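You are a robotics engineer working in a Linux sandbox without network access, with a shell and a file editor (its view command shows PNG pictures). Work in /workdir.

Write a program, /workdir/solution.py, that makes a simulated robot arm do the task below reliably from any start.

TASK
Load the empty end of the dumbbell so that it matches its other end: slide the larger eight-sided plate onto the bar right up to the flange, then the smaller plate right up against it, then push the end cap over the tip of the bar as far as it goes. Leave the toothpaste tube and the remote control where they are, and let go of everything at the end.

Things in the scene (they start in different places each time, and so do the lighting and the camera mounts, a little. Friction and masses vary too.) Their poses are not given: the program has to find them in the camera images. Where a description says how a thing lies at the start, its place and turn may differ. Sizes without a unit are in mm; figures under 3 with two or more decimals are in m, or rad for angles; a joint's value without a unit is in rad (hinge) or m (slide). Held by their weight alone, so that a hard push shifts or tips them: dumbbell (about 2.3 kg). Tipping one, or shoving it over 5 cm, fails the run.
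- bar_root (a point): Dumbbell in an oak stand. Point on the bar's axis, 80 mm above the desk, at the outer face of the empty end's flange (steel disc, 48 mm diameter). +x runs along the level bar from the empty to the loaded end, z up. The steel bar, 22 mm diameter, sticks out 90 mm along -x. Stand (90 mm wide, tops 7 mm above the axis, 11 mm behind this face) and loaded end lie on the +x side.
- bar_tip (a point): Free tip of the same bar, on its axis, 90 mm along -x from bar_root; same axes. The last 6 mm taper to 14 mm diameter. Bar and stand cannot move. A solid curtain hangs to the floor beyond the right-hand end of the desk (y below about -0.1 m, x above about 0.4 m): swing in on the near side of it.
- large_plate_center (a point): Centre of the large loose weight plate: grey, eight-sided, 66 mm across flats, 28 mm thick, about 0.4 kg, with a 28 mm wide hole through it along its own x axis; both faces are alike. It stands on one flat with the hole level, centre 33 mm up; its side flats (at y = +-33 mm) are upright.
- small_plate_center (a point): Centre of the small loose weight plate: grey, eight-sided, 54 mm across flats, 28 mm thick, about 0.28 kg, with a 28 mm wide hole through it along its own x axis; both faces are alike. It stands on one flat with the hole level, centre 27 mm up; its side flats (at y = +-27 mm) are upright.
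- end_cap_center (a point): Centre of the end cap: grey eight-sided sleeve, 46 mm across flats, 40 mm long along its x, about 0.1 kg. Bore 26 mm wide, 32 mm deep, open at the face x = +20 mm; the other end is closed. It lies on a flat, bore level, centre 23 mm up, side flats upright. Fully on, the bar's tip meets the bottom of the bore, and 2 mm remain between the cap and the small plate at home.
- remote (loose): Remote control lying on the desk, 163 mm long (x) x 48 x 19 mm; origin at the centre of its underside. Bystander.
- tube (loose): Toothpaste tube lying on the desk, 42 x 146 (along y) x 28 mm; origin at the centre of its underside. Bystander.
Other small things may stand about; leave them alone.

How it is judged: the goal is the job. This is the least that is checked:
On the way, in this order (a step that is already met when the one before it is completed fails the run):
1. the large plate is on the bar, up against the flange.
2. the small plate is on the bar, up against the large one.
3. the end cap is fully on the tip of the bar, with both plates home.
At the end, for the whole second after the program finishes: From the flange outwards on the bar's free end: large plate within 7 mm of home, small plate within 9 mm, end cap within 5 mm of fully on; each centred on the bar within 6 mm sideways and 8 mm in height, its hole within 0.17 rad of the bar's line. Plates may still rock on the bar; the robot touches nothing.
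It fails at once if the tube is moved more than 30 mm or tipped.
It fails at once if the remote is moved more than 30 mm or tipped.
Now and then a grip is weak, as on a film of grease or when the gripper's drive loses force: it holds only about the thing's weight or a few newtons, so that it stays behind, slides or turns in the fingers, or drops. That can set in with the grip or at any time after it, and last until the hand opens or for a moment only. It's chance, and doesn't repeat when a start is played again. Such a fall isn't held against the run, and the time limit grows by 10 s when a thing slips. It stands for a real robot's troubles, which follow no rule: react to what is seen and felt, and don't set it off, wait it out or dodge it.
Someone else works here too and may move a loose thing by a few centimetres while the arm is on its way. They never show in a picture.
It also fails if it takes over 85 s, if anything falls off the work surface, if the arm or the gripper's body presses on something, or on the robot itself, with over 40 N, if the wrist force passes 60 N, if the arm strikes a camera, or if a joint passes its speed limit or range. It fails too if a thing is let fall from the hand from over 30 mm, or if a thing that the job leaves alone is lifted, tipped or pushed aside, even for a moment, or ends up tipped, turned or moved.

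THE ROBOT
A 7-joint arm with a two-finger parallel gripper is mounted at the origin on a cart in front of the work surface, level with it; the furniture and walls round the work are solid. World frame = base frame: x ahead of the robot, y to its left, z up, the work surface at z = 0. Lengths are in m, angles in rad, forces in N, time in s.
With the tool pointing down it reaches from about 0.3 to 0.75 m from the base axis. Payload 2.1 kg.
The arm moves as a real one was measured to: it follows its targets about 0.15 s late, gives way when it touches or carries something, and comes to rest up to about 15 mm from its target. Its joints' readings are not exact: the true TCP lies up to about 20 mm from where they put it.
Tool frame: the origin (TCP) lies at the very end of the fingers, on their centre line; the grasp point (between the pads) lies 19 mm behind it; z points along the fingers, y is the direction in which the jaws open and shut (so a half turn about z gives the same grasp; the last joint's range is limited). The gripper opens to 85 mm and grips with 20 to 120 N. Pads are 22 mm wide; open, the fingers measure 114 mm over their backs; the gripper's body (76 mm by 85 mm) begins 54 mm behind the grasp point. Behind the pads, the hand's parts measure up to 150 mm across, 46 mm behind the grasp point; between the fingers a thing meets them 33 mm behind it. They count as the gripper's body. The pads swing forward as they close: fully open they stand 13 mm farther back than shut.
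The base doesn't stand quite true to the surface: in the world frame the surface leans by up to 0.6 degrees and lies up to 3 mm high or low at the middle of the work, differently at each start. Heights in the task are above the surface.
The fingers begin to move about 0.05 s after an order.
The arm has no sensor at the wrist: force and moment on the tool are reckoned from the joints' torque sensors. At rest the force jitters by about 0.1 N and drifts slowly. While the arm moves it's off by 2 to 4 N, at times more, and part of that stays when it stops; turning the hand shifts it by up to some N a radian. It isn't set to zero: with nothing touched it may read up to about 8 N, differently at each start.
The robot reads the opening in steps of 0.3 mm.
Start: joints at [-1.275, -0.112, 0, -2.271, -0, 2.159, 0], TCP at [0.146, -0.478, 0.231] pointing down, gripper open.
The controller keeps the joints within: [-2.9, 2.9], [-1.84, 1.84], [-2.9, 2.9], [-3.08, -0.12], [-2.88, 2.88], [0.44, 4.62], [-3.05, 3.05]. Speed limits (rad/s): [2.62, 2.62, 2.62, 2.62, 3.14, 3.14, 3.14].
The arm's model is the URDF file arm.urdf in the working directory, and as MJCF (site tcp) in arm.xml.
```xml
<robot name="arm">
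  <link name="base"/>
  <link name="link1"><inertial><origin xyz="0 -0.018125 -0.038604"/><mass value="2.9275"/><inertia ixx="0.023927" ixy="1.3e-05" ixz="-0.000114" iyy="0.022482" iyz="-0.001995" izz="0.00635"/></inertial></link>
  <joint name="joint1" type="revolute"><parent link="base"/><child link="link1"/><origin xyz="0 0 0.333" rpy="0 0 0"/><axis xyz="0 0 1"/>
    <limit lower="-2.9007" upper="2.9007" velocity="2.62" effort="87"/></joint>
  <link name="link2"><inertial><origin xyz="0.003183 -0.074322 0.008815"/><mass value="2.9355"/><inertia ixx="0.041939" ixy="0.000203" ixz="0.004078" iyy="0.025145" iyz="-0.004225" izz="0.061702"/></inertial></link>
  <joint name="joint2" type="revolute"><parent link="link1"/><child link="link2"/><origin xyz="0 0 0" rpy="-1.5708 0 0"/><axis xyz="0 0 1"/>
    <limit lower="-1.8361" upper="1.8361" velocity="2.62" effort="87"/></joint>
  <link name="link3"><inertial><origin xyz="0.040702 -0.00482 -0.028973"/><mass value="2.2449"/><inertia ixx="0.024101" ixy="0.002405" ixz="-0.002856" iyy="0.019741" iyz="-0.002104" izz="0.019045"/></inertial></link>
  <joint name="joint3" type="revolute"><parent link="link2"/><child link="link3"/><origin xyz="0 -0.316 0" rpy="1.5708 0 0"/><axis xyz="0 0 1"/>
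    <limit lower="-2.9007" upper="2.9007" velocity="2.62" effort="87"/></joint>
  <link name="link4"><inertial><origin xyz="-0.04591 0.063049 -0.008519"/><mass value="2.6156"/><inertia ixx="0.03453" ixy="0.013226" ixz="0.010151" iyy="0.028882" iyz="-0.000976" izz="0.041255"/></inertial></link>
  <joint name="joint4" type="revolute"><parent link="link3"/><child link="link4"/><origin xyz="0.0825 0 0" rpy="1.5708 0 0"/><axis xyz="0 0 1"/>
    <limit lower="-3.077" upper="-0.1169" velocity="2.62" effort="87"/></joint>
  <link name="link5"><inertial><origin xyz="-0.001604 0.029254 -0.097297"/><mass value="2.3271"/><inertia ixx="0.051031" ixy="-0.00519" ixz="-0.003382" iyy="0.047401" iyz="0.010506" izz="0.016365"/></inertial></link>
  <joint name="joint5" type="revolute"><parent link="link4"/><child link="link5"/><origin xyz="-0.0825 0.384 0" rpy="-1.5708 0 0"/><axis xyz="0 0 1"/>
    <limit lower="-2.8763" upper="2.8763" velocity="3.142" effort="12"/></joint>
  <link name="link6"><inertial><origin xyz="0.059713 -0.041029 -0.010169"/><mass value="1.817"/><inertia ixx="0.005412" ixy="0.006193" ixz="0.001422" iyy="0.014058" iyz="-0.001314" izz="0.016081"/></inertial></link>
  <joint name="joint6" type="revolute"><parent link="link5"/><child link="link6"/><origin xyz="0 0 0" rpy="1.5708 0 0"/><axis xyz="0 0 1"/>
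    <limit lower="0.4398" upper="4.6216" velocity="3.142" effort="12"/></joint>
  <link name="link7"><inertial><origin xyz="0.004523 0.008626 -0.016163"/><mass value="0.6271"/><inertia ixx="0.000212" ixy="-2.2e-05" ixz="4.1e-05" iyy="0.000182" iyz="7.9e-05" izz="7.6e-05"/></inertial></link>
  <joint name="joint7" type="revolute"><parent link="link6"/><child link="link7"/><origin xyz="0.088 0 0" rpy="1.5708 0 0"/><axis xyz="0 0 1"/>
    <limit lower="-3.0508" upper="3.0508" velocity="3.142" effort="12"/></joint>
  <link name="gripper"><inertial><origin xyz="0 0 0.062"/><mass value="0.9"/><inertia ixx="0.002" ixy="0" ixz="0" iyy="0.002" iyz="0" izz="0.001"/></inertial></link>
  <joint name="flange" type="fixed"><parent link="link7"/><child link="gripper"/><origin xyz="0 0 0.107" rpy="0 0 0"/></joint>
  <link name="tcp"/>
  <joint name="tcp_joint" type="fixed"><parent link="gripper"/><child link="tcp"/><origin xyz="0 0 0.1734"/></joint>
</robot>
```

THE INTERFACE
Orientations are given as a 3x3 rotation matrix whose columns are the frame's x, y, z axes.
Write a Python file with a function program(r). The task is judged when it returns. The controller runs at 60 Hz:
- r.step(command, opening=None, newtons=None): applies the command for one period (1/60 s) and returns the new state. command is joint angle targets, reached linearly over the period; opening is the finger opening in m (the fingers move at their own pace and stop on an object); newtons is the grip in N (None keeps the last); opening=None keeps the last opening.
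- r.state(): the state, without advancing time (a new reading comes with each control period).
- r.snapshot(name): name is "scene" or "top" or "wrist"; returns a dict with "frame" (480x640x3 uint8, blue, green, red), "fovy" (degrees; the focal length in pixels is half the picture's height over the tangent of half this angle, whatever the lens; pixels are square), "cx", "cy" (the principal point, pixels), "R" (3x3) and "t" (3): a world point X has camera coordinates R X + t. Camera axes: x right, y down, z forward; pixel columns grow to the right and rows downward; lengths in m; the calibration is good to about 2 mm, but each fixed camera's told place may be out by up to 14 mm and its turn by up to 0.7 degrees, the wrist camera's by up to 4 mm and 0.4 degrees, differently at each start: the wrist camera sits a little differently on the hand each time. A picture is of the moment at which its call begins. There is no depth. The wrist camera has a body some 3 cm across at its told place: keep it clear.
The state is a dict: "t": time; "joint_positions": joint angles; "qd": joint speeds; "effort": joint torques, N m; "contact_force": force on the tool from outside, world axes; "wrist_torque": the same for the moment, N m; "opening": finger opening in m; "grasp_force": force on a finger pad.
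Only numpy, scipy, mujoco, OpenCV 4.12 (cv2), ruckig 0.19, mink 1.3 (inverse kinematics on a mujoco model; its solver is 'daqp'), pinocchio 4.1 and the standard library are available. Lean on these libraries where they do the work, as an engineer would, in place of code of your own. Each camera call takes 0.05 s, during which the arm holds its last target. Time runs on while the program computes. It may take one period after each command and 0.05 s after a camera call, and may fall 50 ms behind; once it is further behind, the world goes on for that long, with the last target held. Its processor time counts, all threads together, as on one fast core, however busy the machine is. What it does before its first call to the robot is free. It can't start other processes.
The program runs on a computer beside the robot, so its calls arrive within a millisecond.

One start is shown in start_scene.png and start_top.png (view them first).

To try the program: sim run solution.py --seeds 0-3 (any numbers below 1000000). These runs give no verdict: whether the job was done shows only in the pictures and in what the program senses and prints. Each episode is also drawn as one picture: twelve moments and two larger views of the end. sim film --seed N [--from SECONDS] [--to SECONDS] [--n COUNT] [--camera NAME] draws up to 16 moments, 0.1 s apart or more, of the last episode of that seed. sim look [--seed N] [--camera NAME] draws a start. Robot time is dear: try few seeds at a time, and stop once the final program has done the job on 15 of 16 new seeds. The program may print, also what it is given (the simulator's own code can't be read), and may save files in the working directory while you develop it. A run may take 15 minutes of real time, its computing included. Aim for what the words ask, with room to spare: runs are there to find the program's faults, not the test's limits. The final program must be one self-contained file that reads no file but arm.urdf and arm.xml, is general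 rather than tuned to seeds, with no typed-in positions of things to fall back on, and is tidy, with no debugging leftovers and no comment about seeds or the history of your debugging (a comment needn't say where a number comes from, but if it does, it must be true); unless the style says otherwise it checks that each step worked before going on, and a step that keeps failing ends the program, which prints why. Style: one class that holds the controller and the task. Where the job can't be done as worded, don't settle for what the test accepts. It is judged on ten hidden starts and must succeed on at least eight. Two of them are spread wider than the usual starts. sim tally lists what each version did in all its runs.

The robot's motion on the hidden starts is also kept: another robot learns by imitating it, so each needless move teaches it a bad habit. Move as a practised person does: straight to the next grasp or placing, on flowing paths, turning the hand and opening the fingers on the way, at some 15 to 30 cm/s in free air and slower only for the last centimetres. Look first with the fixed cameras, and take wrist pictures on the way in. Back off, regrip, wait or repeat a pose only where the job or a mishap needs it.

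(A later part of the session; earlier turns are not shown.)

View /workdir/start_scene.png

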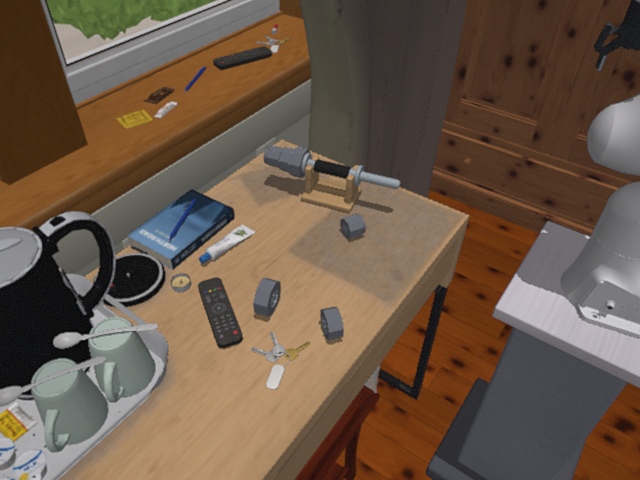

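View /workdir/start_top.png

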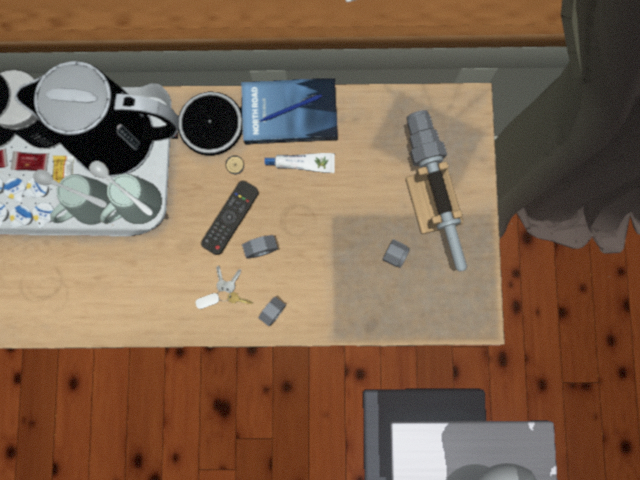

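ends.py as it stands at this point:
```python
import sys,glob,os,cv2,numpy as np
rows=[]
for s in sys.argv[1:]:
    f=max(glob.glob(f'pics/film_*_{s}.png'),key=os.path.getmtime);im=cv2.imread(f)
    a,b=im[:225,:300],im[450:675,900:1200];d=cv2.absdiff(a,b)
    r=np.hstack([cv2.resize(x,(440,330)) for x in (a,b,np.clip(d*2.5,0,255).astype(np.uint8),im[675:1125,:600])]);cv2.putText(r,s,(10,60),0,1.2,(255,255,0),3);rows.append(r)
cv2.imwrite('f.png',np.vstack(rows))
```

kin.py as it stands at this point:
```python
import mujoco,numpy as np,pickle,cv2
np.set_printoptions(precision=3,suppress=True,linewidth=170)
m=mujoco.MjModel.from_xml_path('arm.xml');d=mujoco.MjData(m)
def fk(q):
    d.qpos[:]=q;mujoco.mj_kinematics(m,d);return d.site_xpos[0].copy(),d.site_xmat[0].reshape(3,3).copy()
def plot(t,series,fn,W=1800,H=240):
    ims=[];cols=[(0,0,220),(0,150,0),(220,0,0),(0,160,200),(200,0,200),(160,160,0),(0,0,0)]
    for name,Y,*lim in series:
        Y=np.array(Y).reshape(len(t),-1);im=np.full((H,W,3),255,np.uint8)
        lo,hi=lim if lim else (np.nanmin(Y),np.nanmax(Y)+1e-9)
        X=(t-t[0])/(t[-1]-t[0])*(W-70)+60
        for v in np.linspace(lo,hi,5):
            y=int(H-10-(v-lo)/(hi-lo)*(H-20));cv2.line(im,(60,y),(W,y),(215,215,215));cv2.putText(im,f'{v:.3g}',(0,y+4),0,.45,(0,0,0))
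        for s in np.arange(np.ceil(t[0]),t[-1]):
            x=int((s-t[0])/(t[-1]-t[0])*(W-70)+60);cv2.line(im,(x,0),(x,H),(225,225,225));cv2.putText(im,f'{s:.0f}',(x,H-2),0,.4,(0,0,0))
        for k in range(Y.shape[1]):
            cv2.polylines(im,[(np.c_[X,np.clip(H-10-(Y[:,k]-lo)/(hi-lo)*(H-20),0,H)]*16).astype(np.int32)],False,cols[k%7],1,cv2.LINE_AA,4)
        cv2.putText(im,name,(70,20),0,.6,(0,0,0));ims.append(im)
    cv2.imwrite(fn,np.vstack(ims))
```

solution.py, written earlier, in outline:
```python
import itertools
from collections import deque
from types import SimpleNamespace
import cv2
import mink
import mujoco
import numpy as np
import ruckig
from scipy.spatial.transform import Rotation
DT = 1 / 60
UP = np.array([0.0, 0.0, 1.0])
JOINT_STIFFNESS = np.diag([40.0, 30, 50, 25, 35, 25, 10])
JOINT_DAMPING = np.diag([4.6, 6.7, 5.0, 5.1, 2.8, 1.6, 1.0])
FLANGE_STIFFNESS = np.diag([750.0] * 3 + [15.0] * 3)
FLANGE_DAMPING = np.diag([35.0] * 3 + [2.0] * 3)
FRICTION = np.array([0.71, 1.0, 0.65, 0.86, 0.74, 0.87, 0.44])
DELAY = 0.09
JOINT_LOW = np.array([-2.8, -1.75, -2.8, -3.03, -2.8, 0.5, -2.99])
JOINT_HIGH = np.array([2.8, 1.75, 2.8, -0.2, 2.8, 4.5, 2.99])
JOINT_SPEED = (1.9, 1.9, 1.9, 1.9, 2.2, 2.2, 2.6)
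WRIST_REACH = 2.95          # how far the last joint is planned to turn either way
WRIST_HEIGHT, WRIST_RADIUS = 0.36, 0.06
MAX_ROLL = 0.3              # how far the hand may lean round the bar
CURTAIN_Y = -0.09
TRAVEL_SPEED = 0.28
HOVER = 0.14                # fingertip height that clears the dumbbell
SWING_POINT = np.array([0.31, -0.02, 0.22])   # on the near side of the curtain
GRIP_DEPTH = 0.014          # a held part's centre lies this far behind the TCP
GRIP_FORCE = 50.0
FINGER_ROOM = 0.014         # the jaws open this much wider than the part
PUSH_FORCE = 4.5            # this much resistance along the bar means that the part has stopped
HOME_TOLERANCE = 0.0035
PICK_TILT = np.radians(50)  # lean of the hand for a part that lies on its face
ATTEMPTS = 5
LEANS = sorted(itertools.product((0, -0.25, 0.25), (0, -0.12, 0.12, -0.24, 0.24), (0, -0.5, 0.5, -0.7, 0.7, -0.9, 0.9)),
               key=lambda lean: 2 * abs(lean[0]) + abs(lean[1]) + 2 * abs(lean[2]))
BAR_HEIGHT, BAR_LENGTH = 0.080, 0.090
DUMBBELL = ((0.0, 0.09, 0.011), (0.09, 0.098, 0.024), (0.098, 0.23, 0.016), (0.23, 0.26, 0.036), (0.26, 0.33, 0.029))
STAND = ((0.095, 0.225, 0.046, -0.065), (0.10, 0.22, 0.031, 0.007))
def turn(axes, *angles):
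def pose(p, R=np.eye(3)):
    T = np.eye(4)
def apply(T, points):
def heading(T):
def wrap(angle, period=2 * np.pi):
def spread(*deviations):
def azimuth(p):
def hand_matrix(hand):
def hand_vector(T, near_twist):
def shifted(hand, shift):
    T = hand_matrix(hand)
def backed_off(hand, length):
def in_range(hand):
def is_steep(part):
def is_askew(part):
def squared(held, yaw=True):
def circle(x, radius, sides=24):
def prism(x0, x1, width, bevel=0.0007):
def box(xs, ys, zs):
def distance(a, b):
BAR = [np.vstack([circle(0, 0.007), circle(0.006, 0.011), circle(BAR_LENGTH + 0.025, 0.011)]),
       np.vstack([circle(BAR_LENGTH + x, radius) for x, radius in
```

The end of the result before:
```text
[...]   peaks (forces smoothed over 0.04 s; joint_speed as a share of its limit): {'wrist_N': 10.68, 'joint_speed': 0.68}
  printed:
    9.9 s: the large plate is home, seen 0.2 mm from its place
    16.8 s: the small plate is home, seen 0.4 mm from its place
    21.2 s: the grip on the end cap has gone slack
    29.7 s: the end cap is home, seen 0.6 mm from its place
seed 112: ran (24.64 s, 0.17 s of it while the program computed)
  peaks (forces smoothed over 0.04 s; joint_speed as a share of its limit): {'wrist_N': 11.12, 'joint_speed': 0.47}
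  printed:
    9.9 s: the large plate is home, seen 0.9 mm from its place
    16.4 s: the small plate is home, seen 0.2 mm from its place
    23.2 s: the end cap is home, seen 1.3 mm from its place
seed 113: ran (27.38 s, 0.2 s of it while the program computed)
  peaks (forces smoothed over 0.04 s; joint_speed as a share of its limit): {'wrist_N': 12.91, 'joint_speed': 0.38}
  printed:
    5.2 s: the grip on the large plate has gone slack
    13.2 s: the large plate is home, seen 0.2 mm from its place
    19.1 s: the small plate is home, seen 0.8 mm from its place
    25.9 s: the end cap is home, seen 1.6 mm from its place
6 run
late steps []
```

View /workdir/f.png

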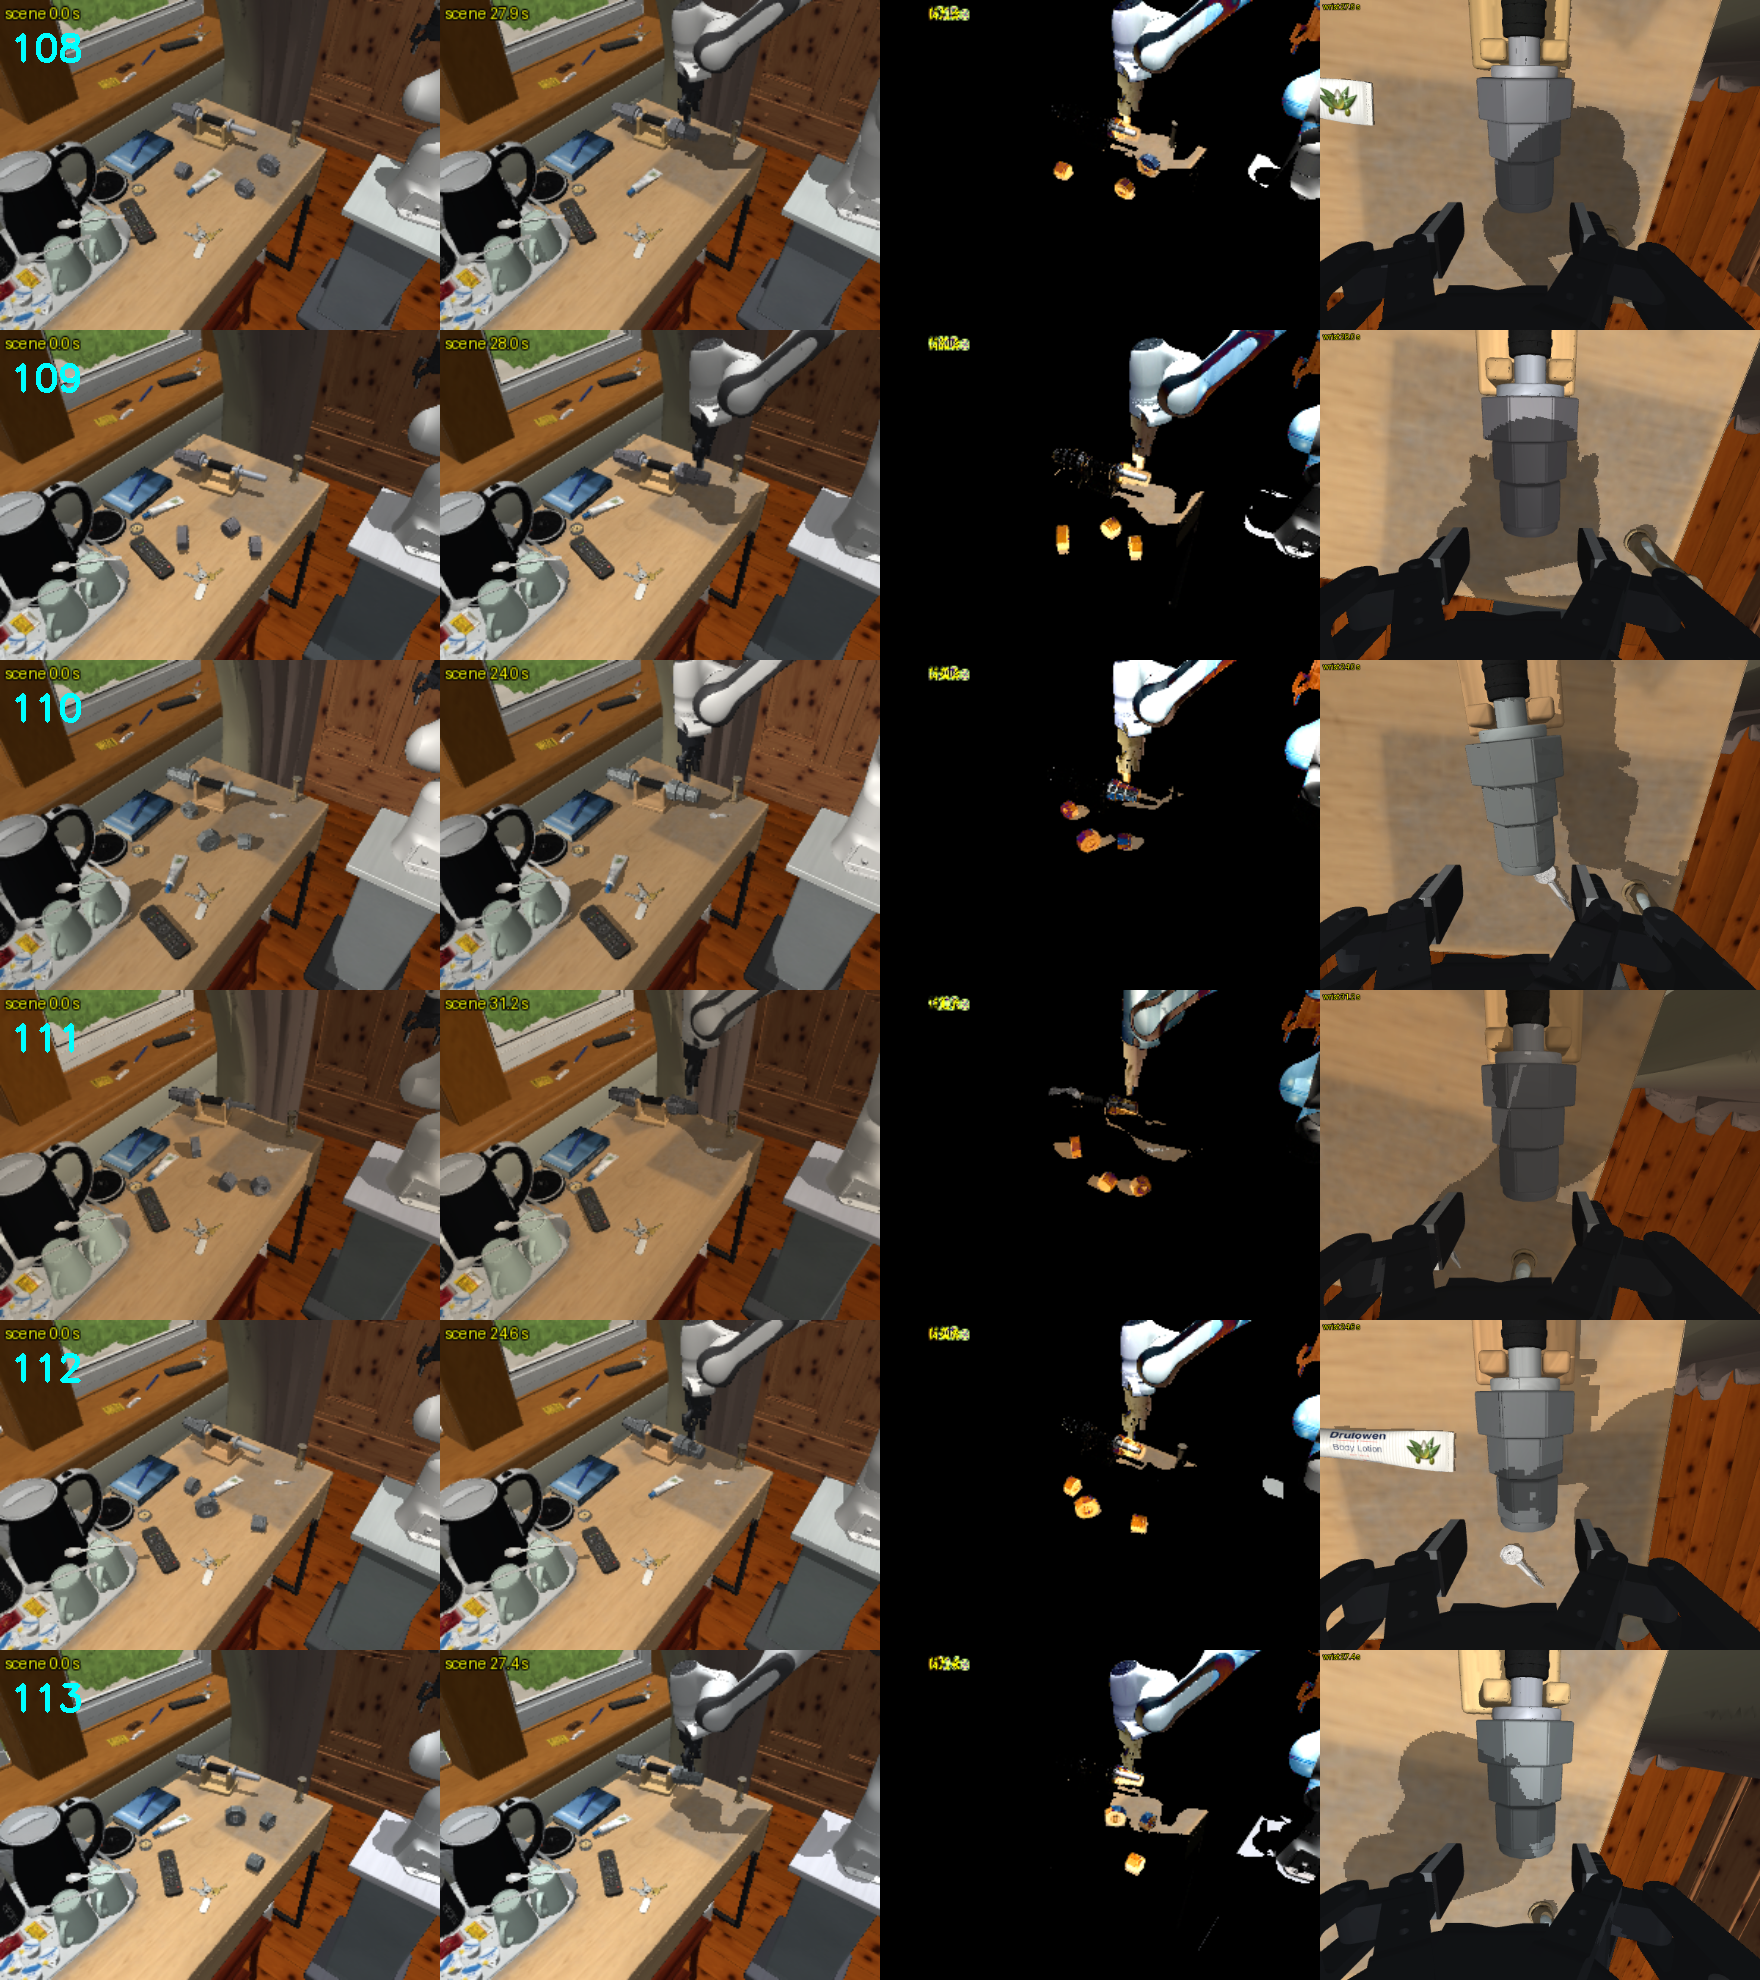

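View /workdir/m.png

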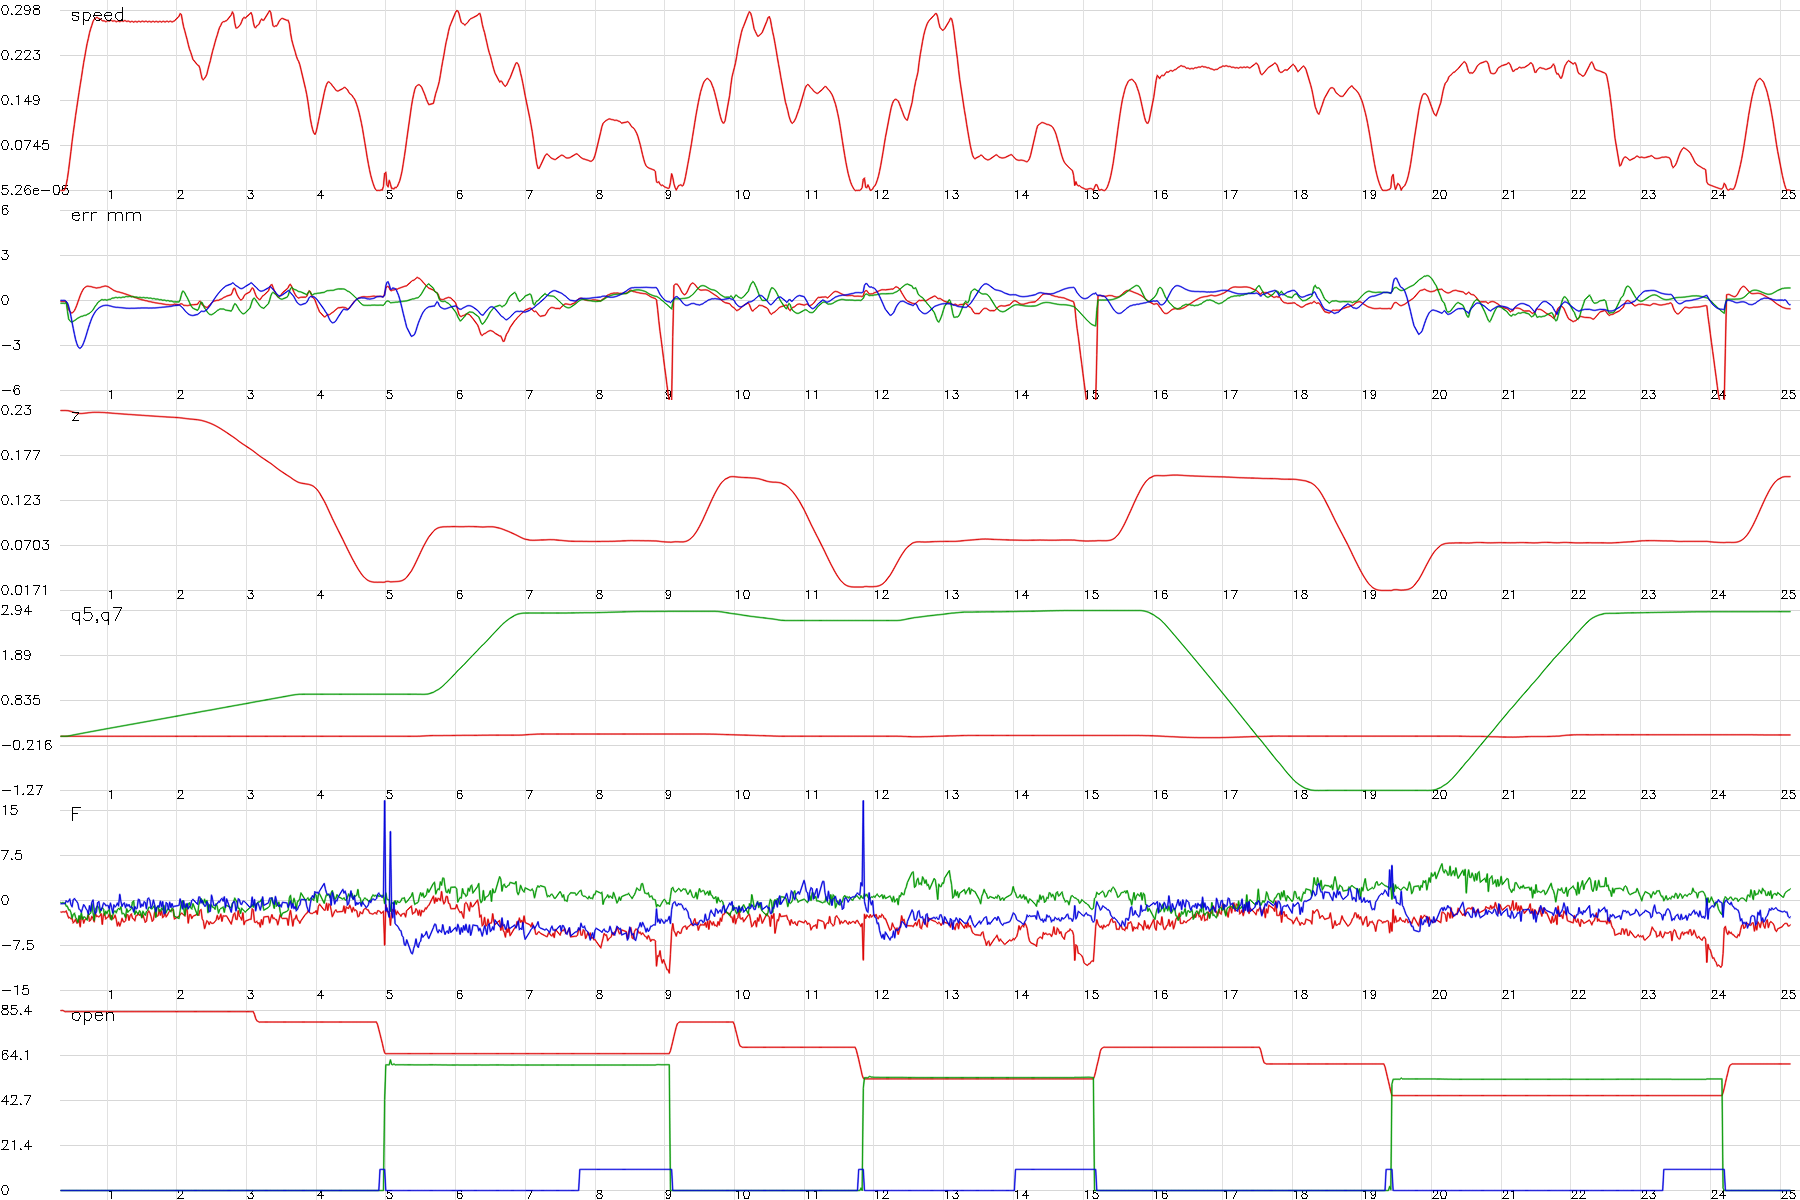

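```bash
cd /workdir && sim run solution.py --seeds 114-119 | grep -v drawn; python ends.py 114 115 116 117 118 119; cat > t28.py <<'E'
from kin import *
from solution import *
import glob,re
seeds=sorted(int(re.findall(r'\d+',f)[0]) for f in glob.glob('data/s_*.pkl'));R=[]
for s in seeds:
    d=pickle.load(open(f'data/s_{s}.pkl','rb'))
    class F:
        def state(x): return d['state']
        def snapshot(x,n): return d[n]
    L=DumbbellLoader(F());L.survey();v=L.overhead.view
    g=np.array([.41,-.01,0])+box(np.arange(-.03,.031,.004),np.arange(-.03,.031,.004),(.03,))
    b=sample(v.image,project(v,g)[None])[0].sum(1);dark=(b<.62*np.percentile(b,80)).mean()
    p=L.parts[0];dd=[]
    for o in L.loading_options():
        P=apply(hand_matrix(L.hand_at_bar(p.grip,-L.standoff(p),o)),np.vstack([hand_outline(p.width),apply(p.grip,part_outline(p))]));P=P[P[:,2]<.105]
        dd.append(np.linalg.norm(P[:,:2]-[.41,-.01],axis=1).min())
    R.append((s,dark,min(dd)*1000,np.linalg.norm(L.bar.T[:2,3]-[.41,-.01])*1000))
np.set_printoptions(precision=2,suppress=True);R=np.array(R);print(R[np.argsort(R[:,2])][:45])
E
python t28.py
```

View /workdir/f.png

```text
seed 114: ran (24.87 s, 0.18 s of it while the program computed)
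  peaks (forces smoothed over 0.04 s; joint_speed as a share of its limit): {'wrist_N': 9.84, 'joint_speed': 0.68}
  printed:
    9.4 s: the large plate is home, seen 0.1 mm from its place
    16.1 s: the small plate is home, seen 0.3 mm from its place
    23.4 s: the end cap is home, seen 1.3 mm from its place
seed 115: ran (27.09 s, 0.24 s of it while the program computed)
  peaks (forces smoothed over 0.04 s; joint_speed as a share of its limit): {'wrist_N': 11.27, 'joint_speed': 0.69}
  printed:
    10.3 s: the large plate is home, seen 0.1 mm from its place
    17.6 s: the small plate is home, seen 0.1 mm from its place
    25.7 s: the end cap is home, seen 1.0 mm from its place
seed 116: ran (26.01 s, 0.17 s of it while the program computed)
  peaks (forces smoothed over 0.04 s; joint_speed as a share of its limit): {'wrist_N': 9.08, 'joint_speed': 0.54}
  printed:
    10.7 s: the large plate is home, seen 0.7 mm from its place
    17.2 s: the small plate is home, seen 0.2 mm from its place
    24.6 s: the end cap is home, seen 0.8 mm from its place
seed 117: ran (25.02 s, 0.23 s of it while the program computed)
  peaks (forces smoothed over 0.04 s; joint_speed as a share of its limit): {'wrist_N': 12.1, 'joint_speed': 0.56}; upsets: ['large_plate was moved 29 mm at 2.7 s']
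  printed:
    9.2 s: the large plate is home, seen 0.1 mm from its place
    16.8 s: the small plate is home, seen 0.3 mm from its place
    23.6 s: the end cap is home, seen 1.1 mm from its place
seed 118: ran (24.94 s, 0.17 s of it while the program computed)
  peaks (forces smoothed over 0.04 s; joint_speed as a share of its limit): {'wrist_N': 10.55, 'joint_speed': 0.71}; upsets: ['large_plate was moved 15 mm at 3.6 s']
  printed:
    10.3 s: the large plate is home, seen 0.7 mm from its place
    16.9 s: the small plate is home, seen 0.1 mm from its place
    23.5 s: the end cap is home, seen 0.1 mm from its place
seed 119: ran (30.74 s, 0.62 s of it while the program computed)
  peaks (forces smoothed over 0.04 s; joint_speed as a share of its limit): {'wrist_N': 9.21, 'joint_speed': 0.57}; upsets: ['large_plate was moved 27 mm at 3.7 s']
  printed:
    11.5 s: the large plate is home, seen 0.2 mm from its place
    18.6 s: the small plate is home, seen 0.2 mm from its place
    29.3 s: the end cap is home, seen 1.6 mm from its place
6 run
[[ 31.     0.     1.62  65.42]
 [ 46.     0.     2.63  43.1 ]
 [  8.     0.     2.81  56.41]
 [ 50.     0.     3.06  69.91]
 [ 35.     0.     3.28  58.59]
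 [ 62.     0.11   3.84  78.88]
 [ 36.     0.     4.36  68.53]
 [ 15.     0.     4.4   59.34]
 [ 47.     0.     4.52  40.74]
 [ 23.     0.     5.32  58.83]
 [ 22.     0.09   8.35  87.05]
 [ 29.     0.     8.97  46.61]
 [ 63.     0.03   9.35  34.26]
 [ 43.     0.    11.03  52.99]
 [ 14.     0.    12.13  29.42]
 [ 12.     0.    12.68  55.12]
 [ 27.     0.    12.81  49.14]
 [ 48.     0.13  13.75  37.76]
 [ 24.     0.    13.91  49.66]
 [  7.     0.    17.84  91.73]
 [ 26.     0.    18.29  17.88]
 [ 40.     0.03  19.56  34.27]
 [ 10.     0.    20.18  66.42]
 [ 45.     0.    20.85  45.14]
 [ 30.     0.18  21.64  87.53]
 [ 20.     0.29  22.8   67.09]
 [ 61.     0.    23.57  81.68]
 [ 19.     0.    23.78  90.78]
 [ 25.     0.09  24.81  93.42]
 [  4.     0.    25.03  34.61]
 [ 59.     0.09  26.9   91.19]
 [ 60.     0.05  27.51 106.29]
 [ 32.     0.15  33.63 104.98]
 [ 42.     0.11  37.21 113.32]
 [ 17.     0.11  37.62 105.45]
 [100.     0.12  38.82 103.84]
 [ 11.     0.01  39.91  86.92]
 [ 58.     0.13  40.54 128.81]
 [ 53.     0.2   42.28 118.84]
 [ 34.     0.1   44.84  99.81]
 [ 49.     0.23  45.53 115.04]
 [ 55.     0.13  46.1  120.07]
 [  1.     0.1   46.24 111.1 ]
 [  3.     0.13  48.23 103.17]
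 [ 16.     0.17  51.61 112.28]]
```

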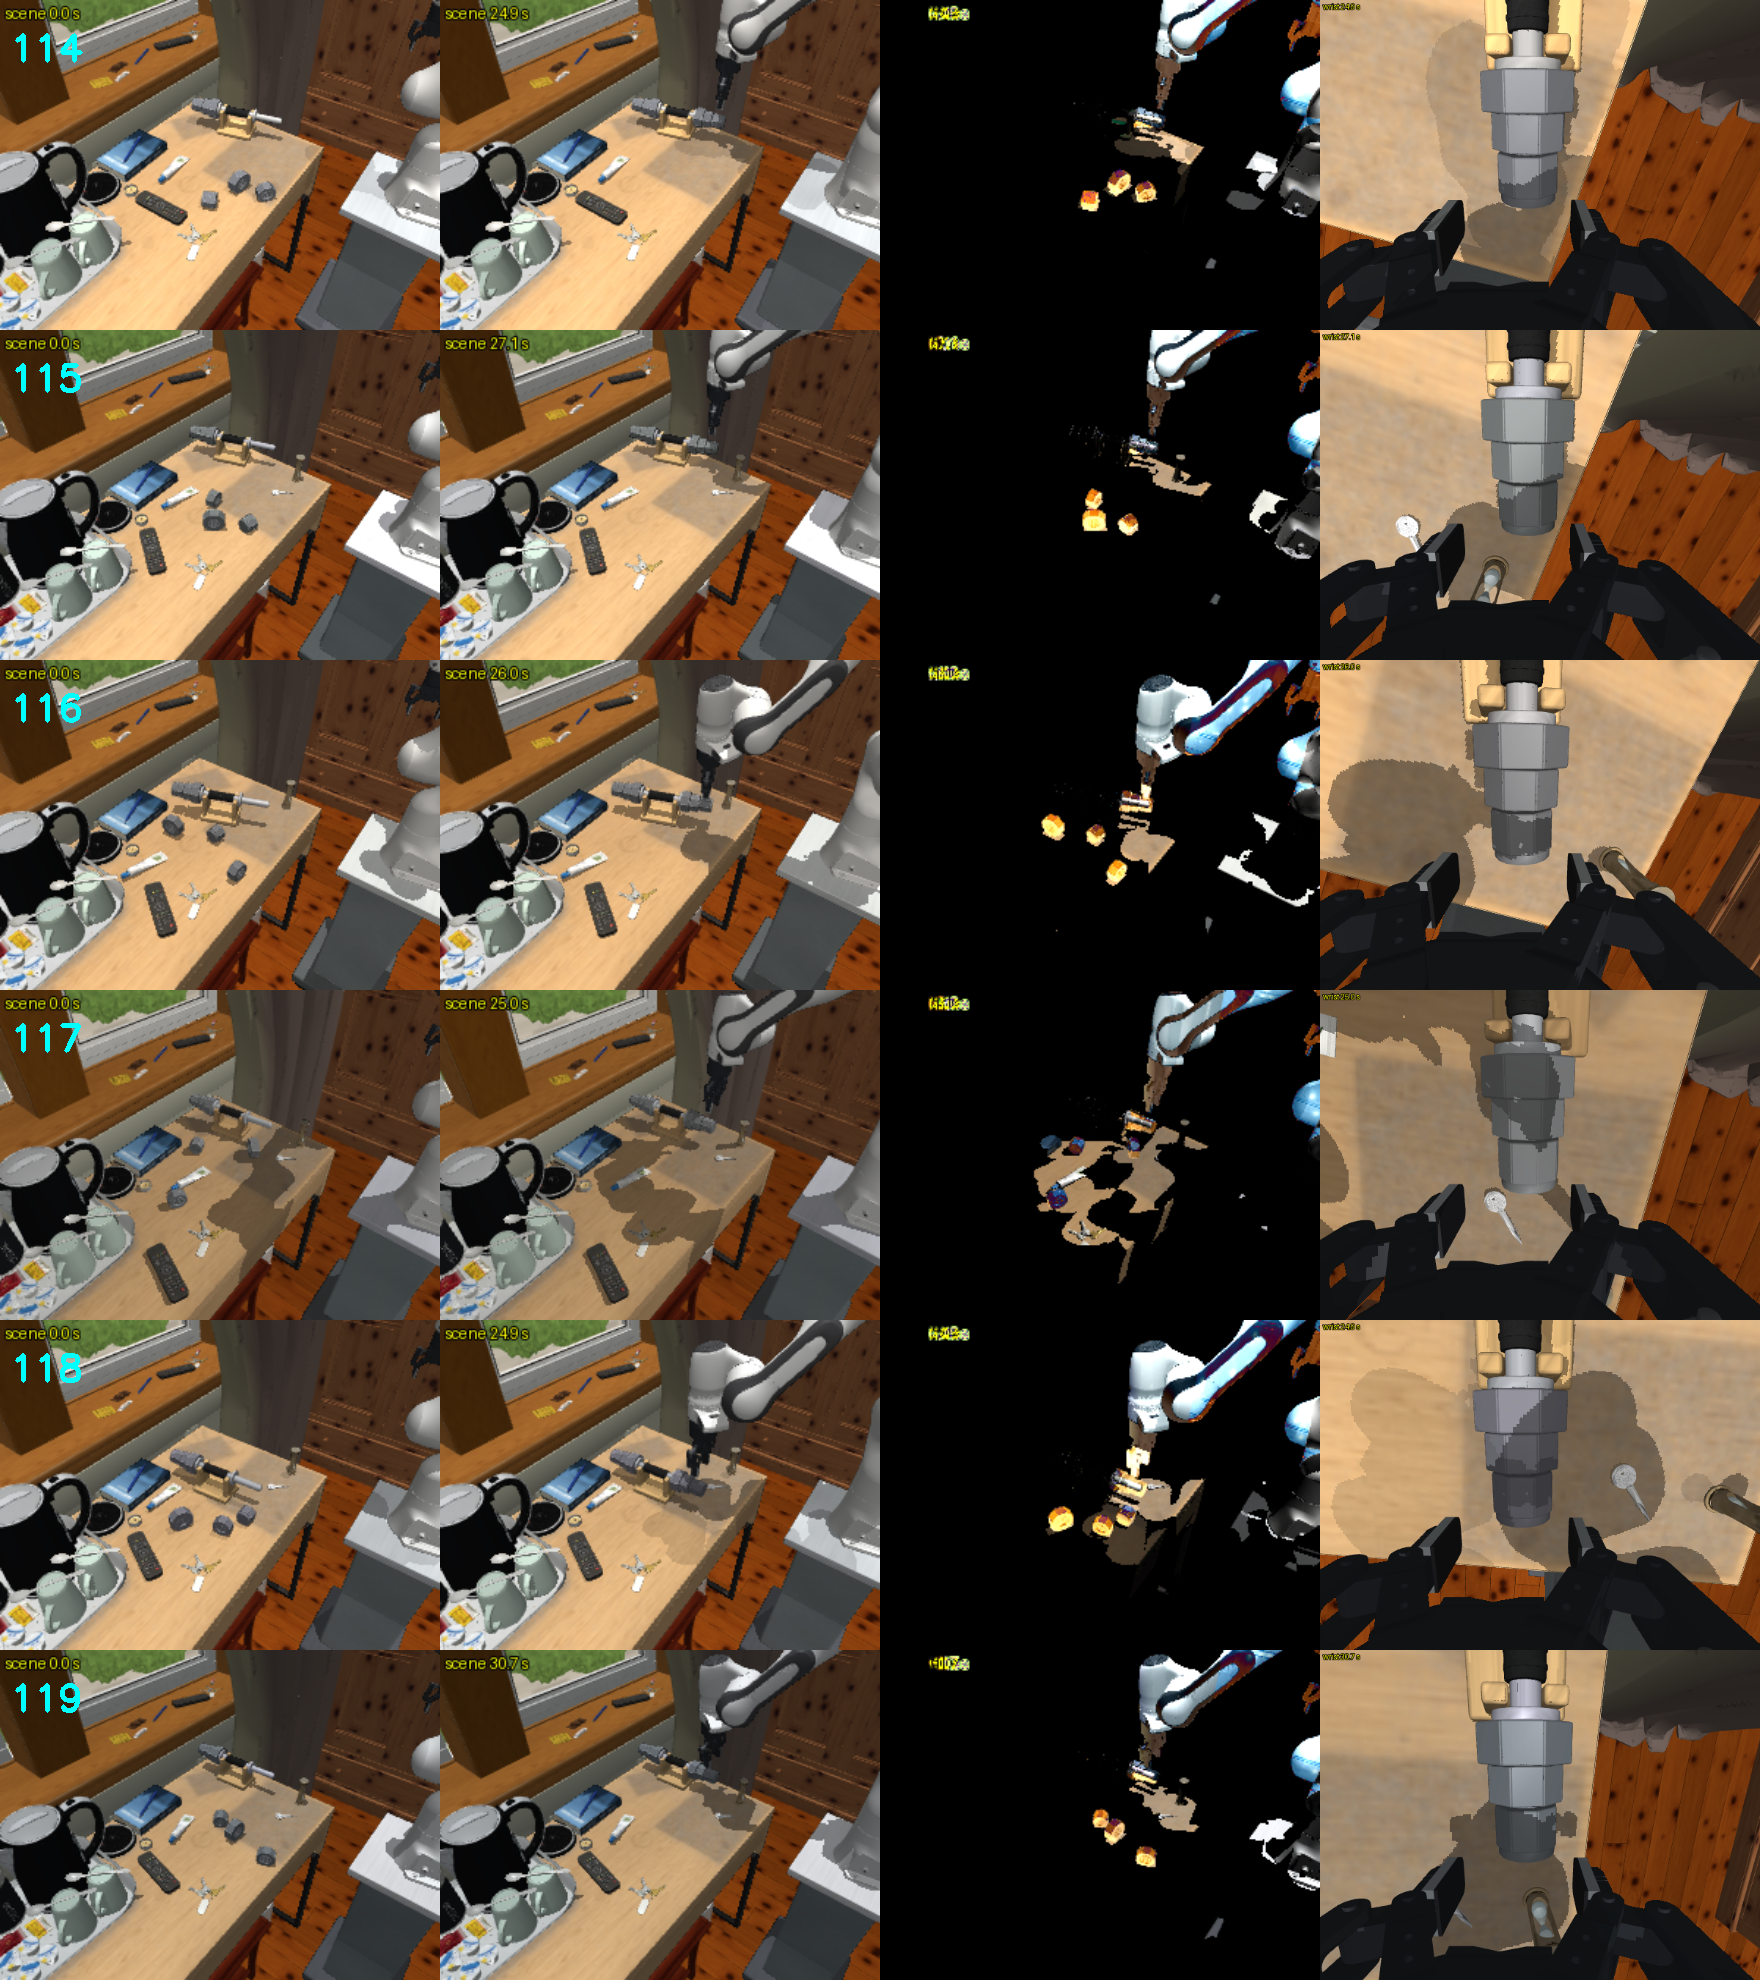

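```bash
cd /workdir && cat > t29.py <<'E'
from kin import *
from solution import *
T=[]
for s in (62,22,30,20,25,59,60,32,42,100,13,17):
    d=pickle.load(open(f'data/s_{s}.pkl','rb'))
    class F:
        def state(x): return d['state']
        def snapshot(x,n): return d[n]
    L=DumbbellLoader(F());L.survey();v=L.overhead.view;c=project(v,np.array([.43,0,0.])).astype(int)-[60,60]
    im=cv2.resize(d['top']['frame'][c[1]:c[1]+120,c[0]:c[0]+120],None,fx=4,fy=4,interpolation=cv2.INTER_CUBIC)
    p=L.parts[0]
    for o in L.loading_options():
        P=apply(hand_matrix(L.hand_at_bar(p.grip,-L.standoff(p),o)),np.vstack([hand_outline(p.width),apply(p.grip,part_outline(p))]));P=P[P[:,2]<.105];P[:,2]=.095
        cv2.polylines(im,[cv2.convexHull(((project(v,P)-c+.5)*4).astype(np.int32))],True,(0,0,255))
    for z in (0,.095): cv2.circle(im,tuple(((project(v,np.array([.41,-.01,z]))-c+.5)*4).astype(int)),3,(0,255,0),-1)
    cv2.putText(im,f"{s} {np.round(L.bar.T[:2,3]*1000)}",(5,25),0,.8,(255,255,0),2);T.append(im)
cv2.imwrite('m2.png',np.vstack([np.hstack(T[i:i+4]) for i in range(0,12,4)]))
E
python t29.py
```

View /workdir/m2.png

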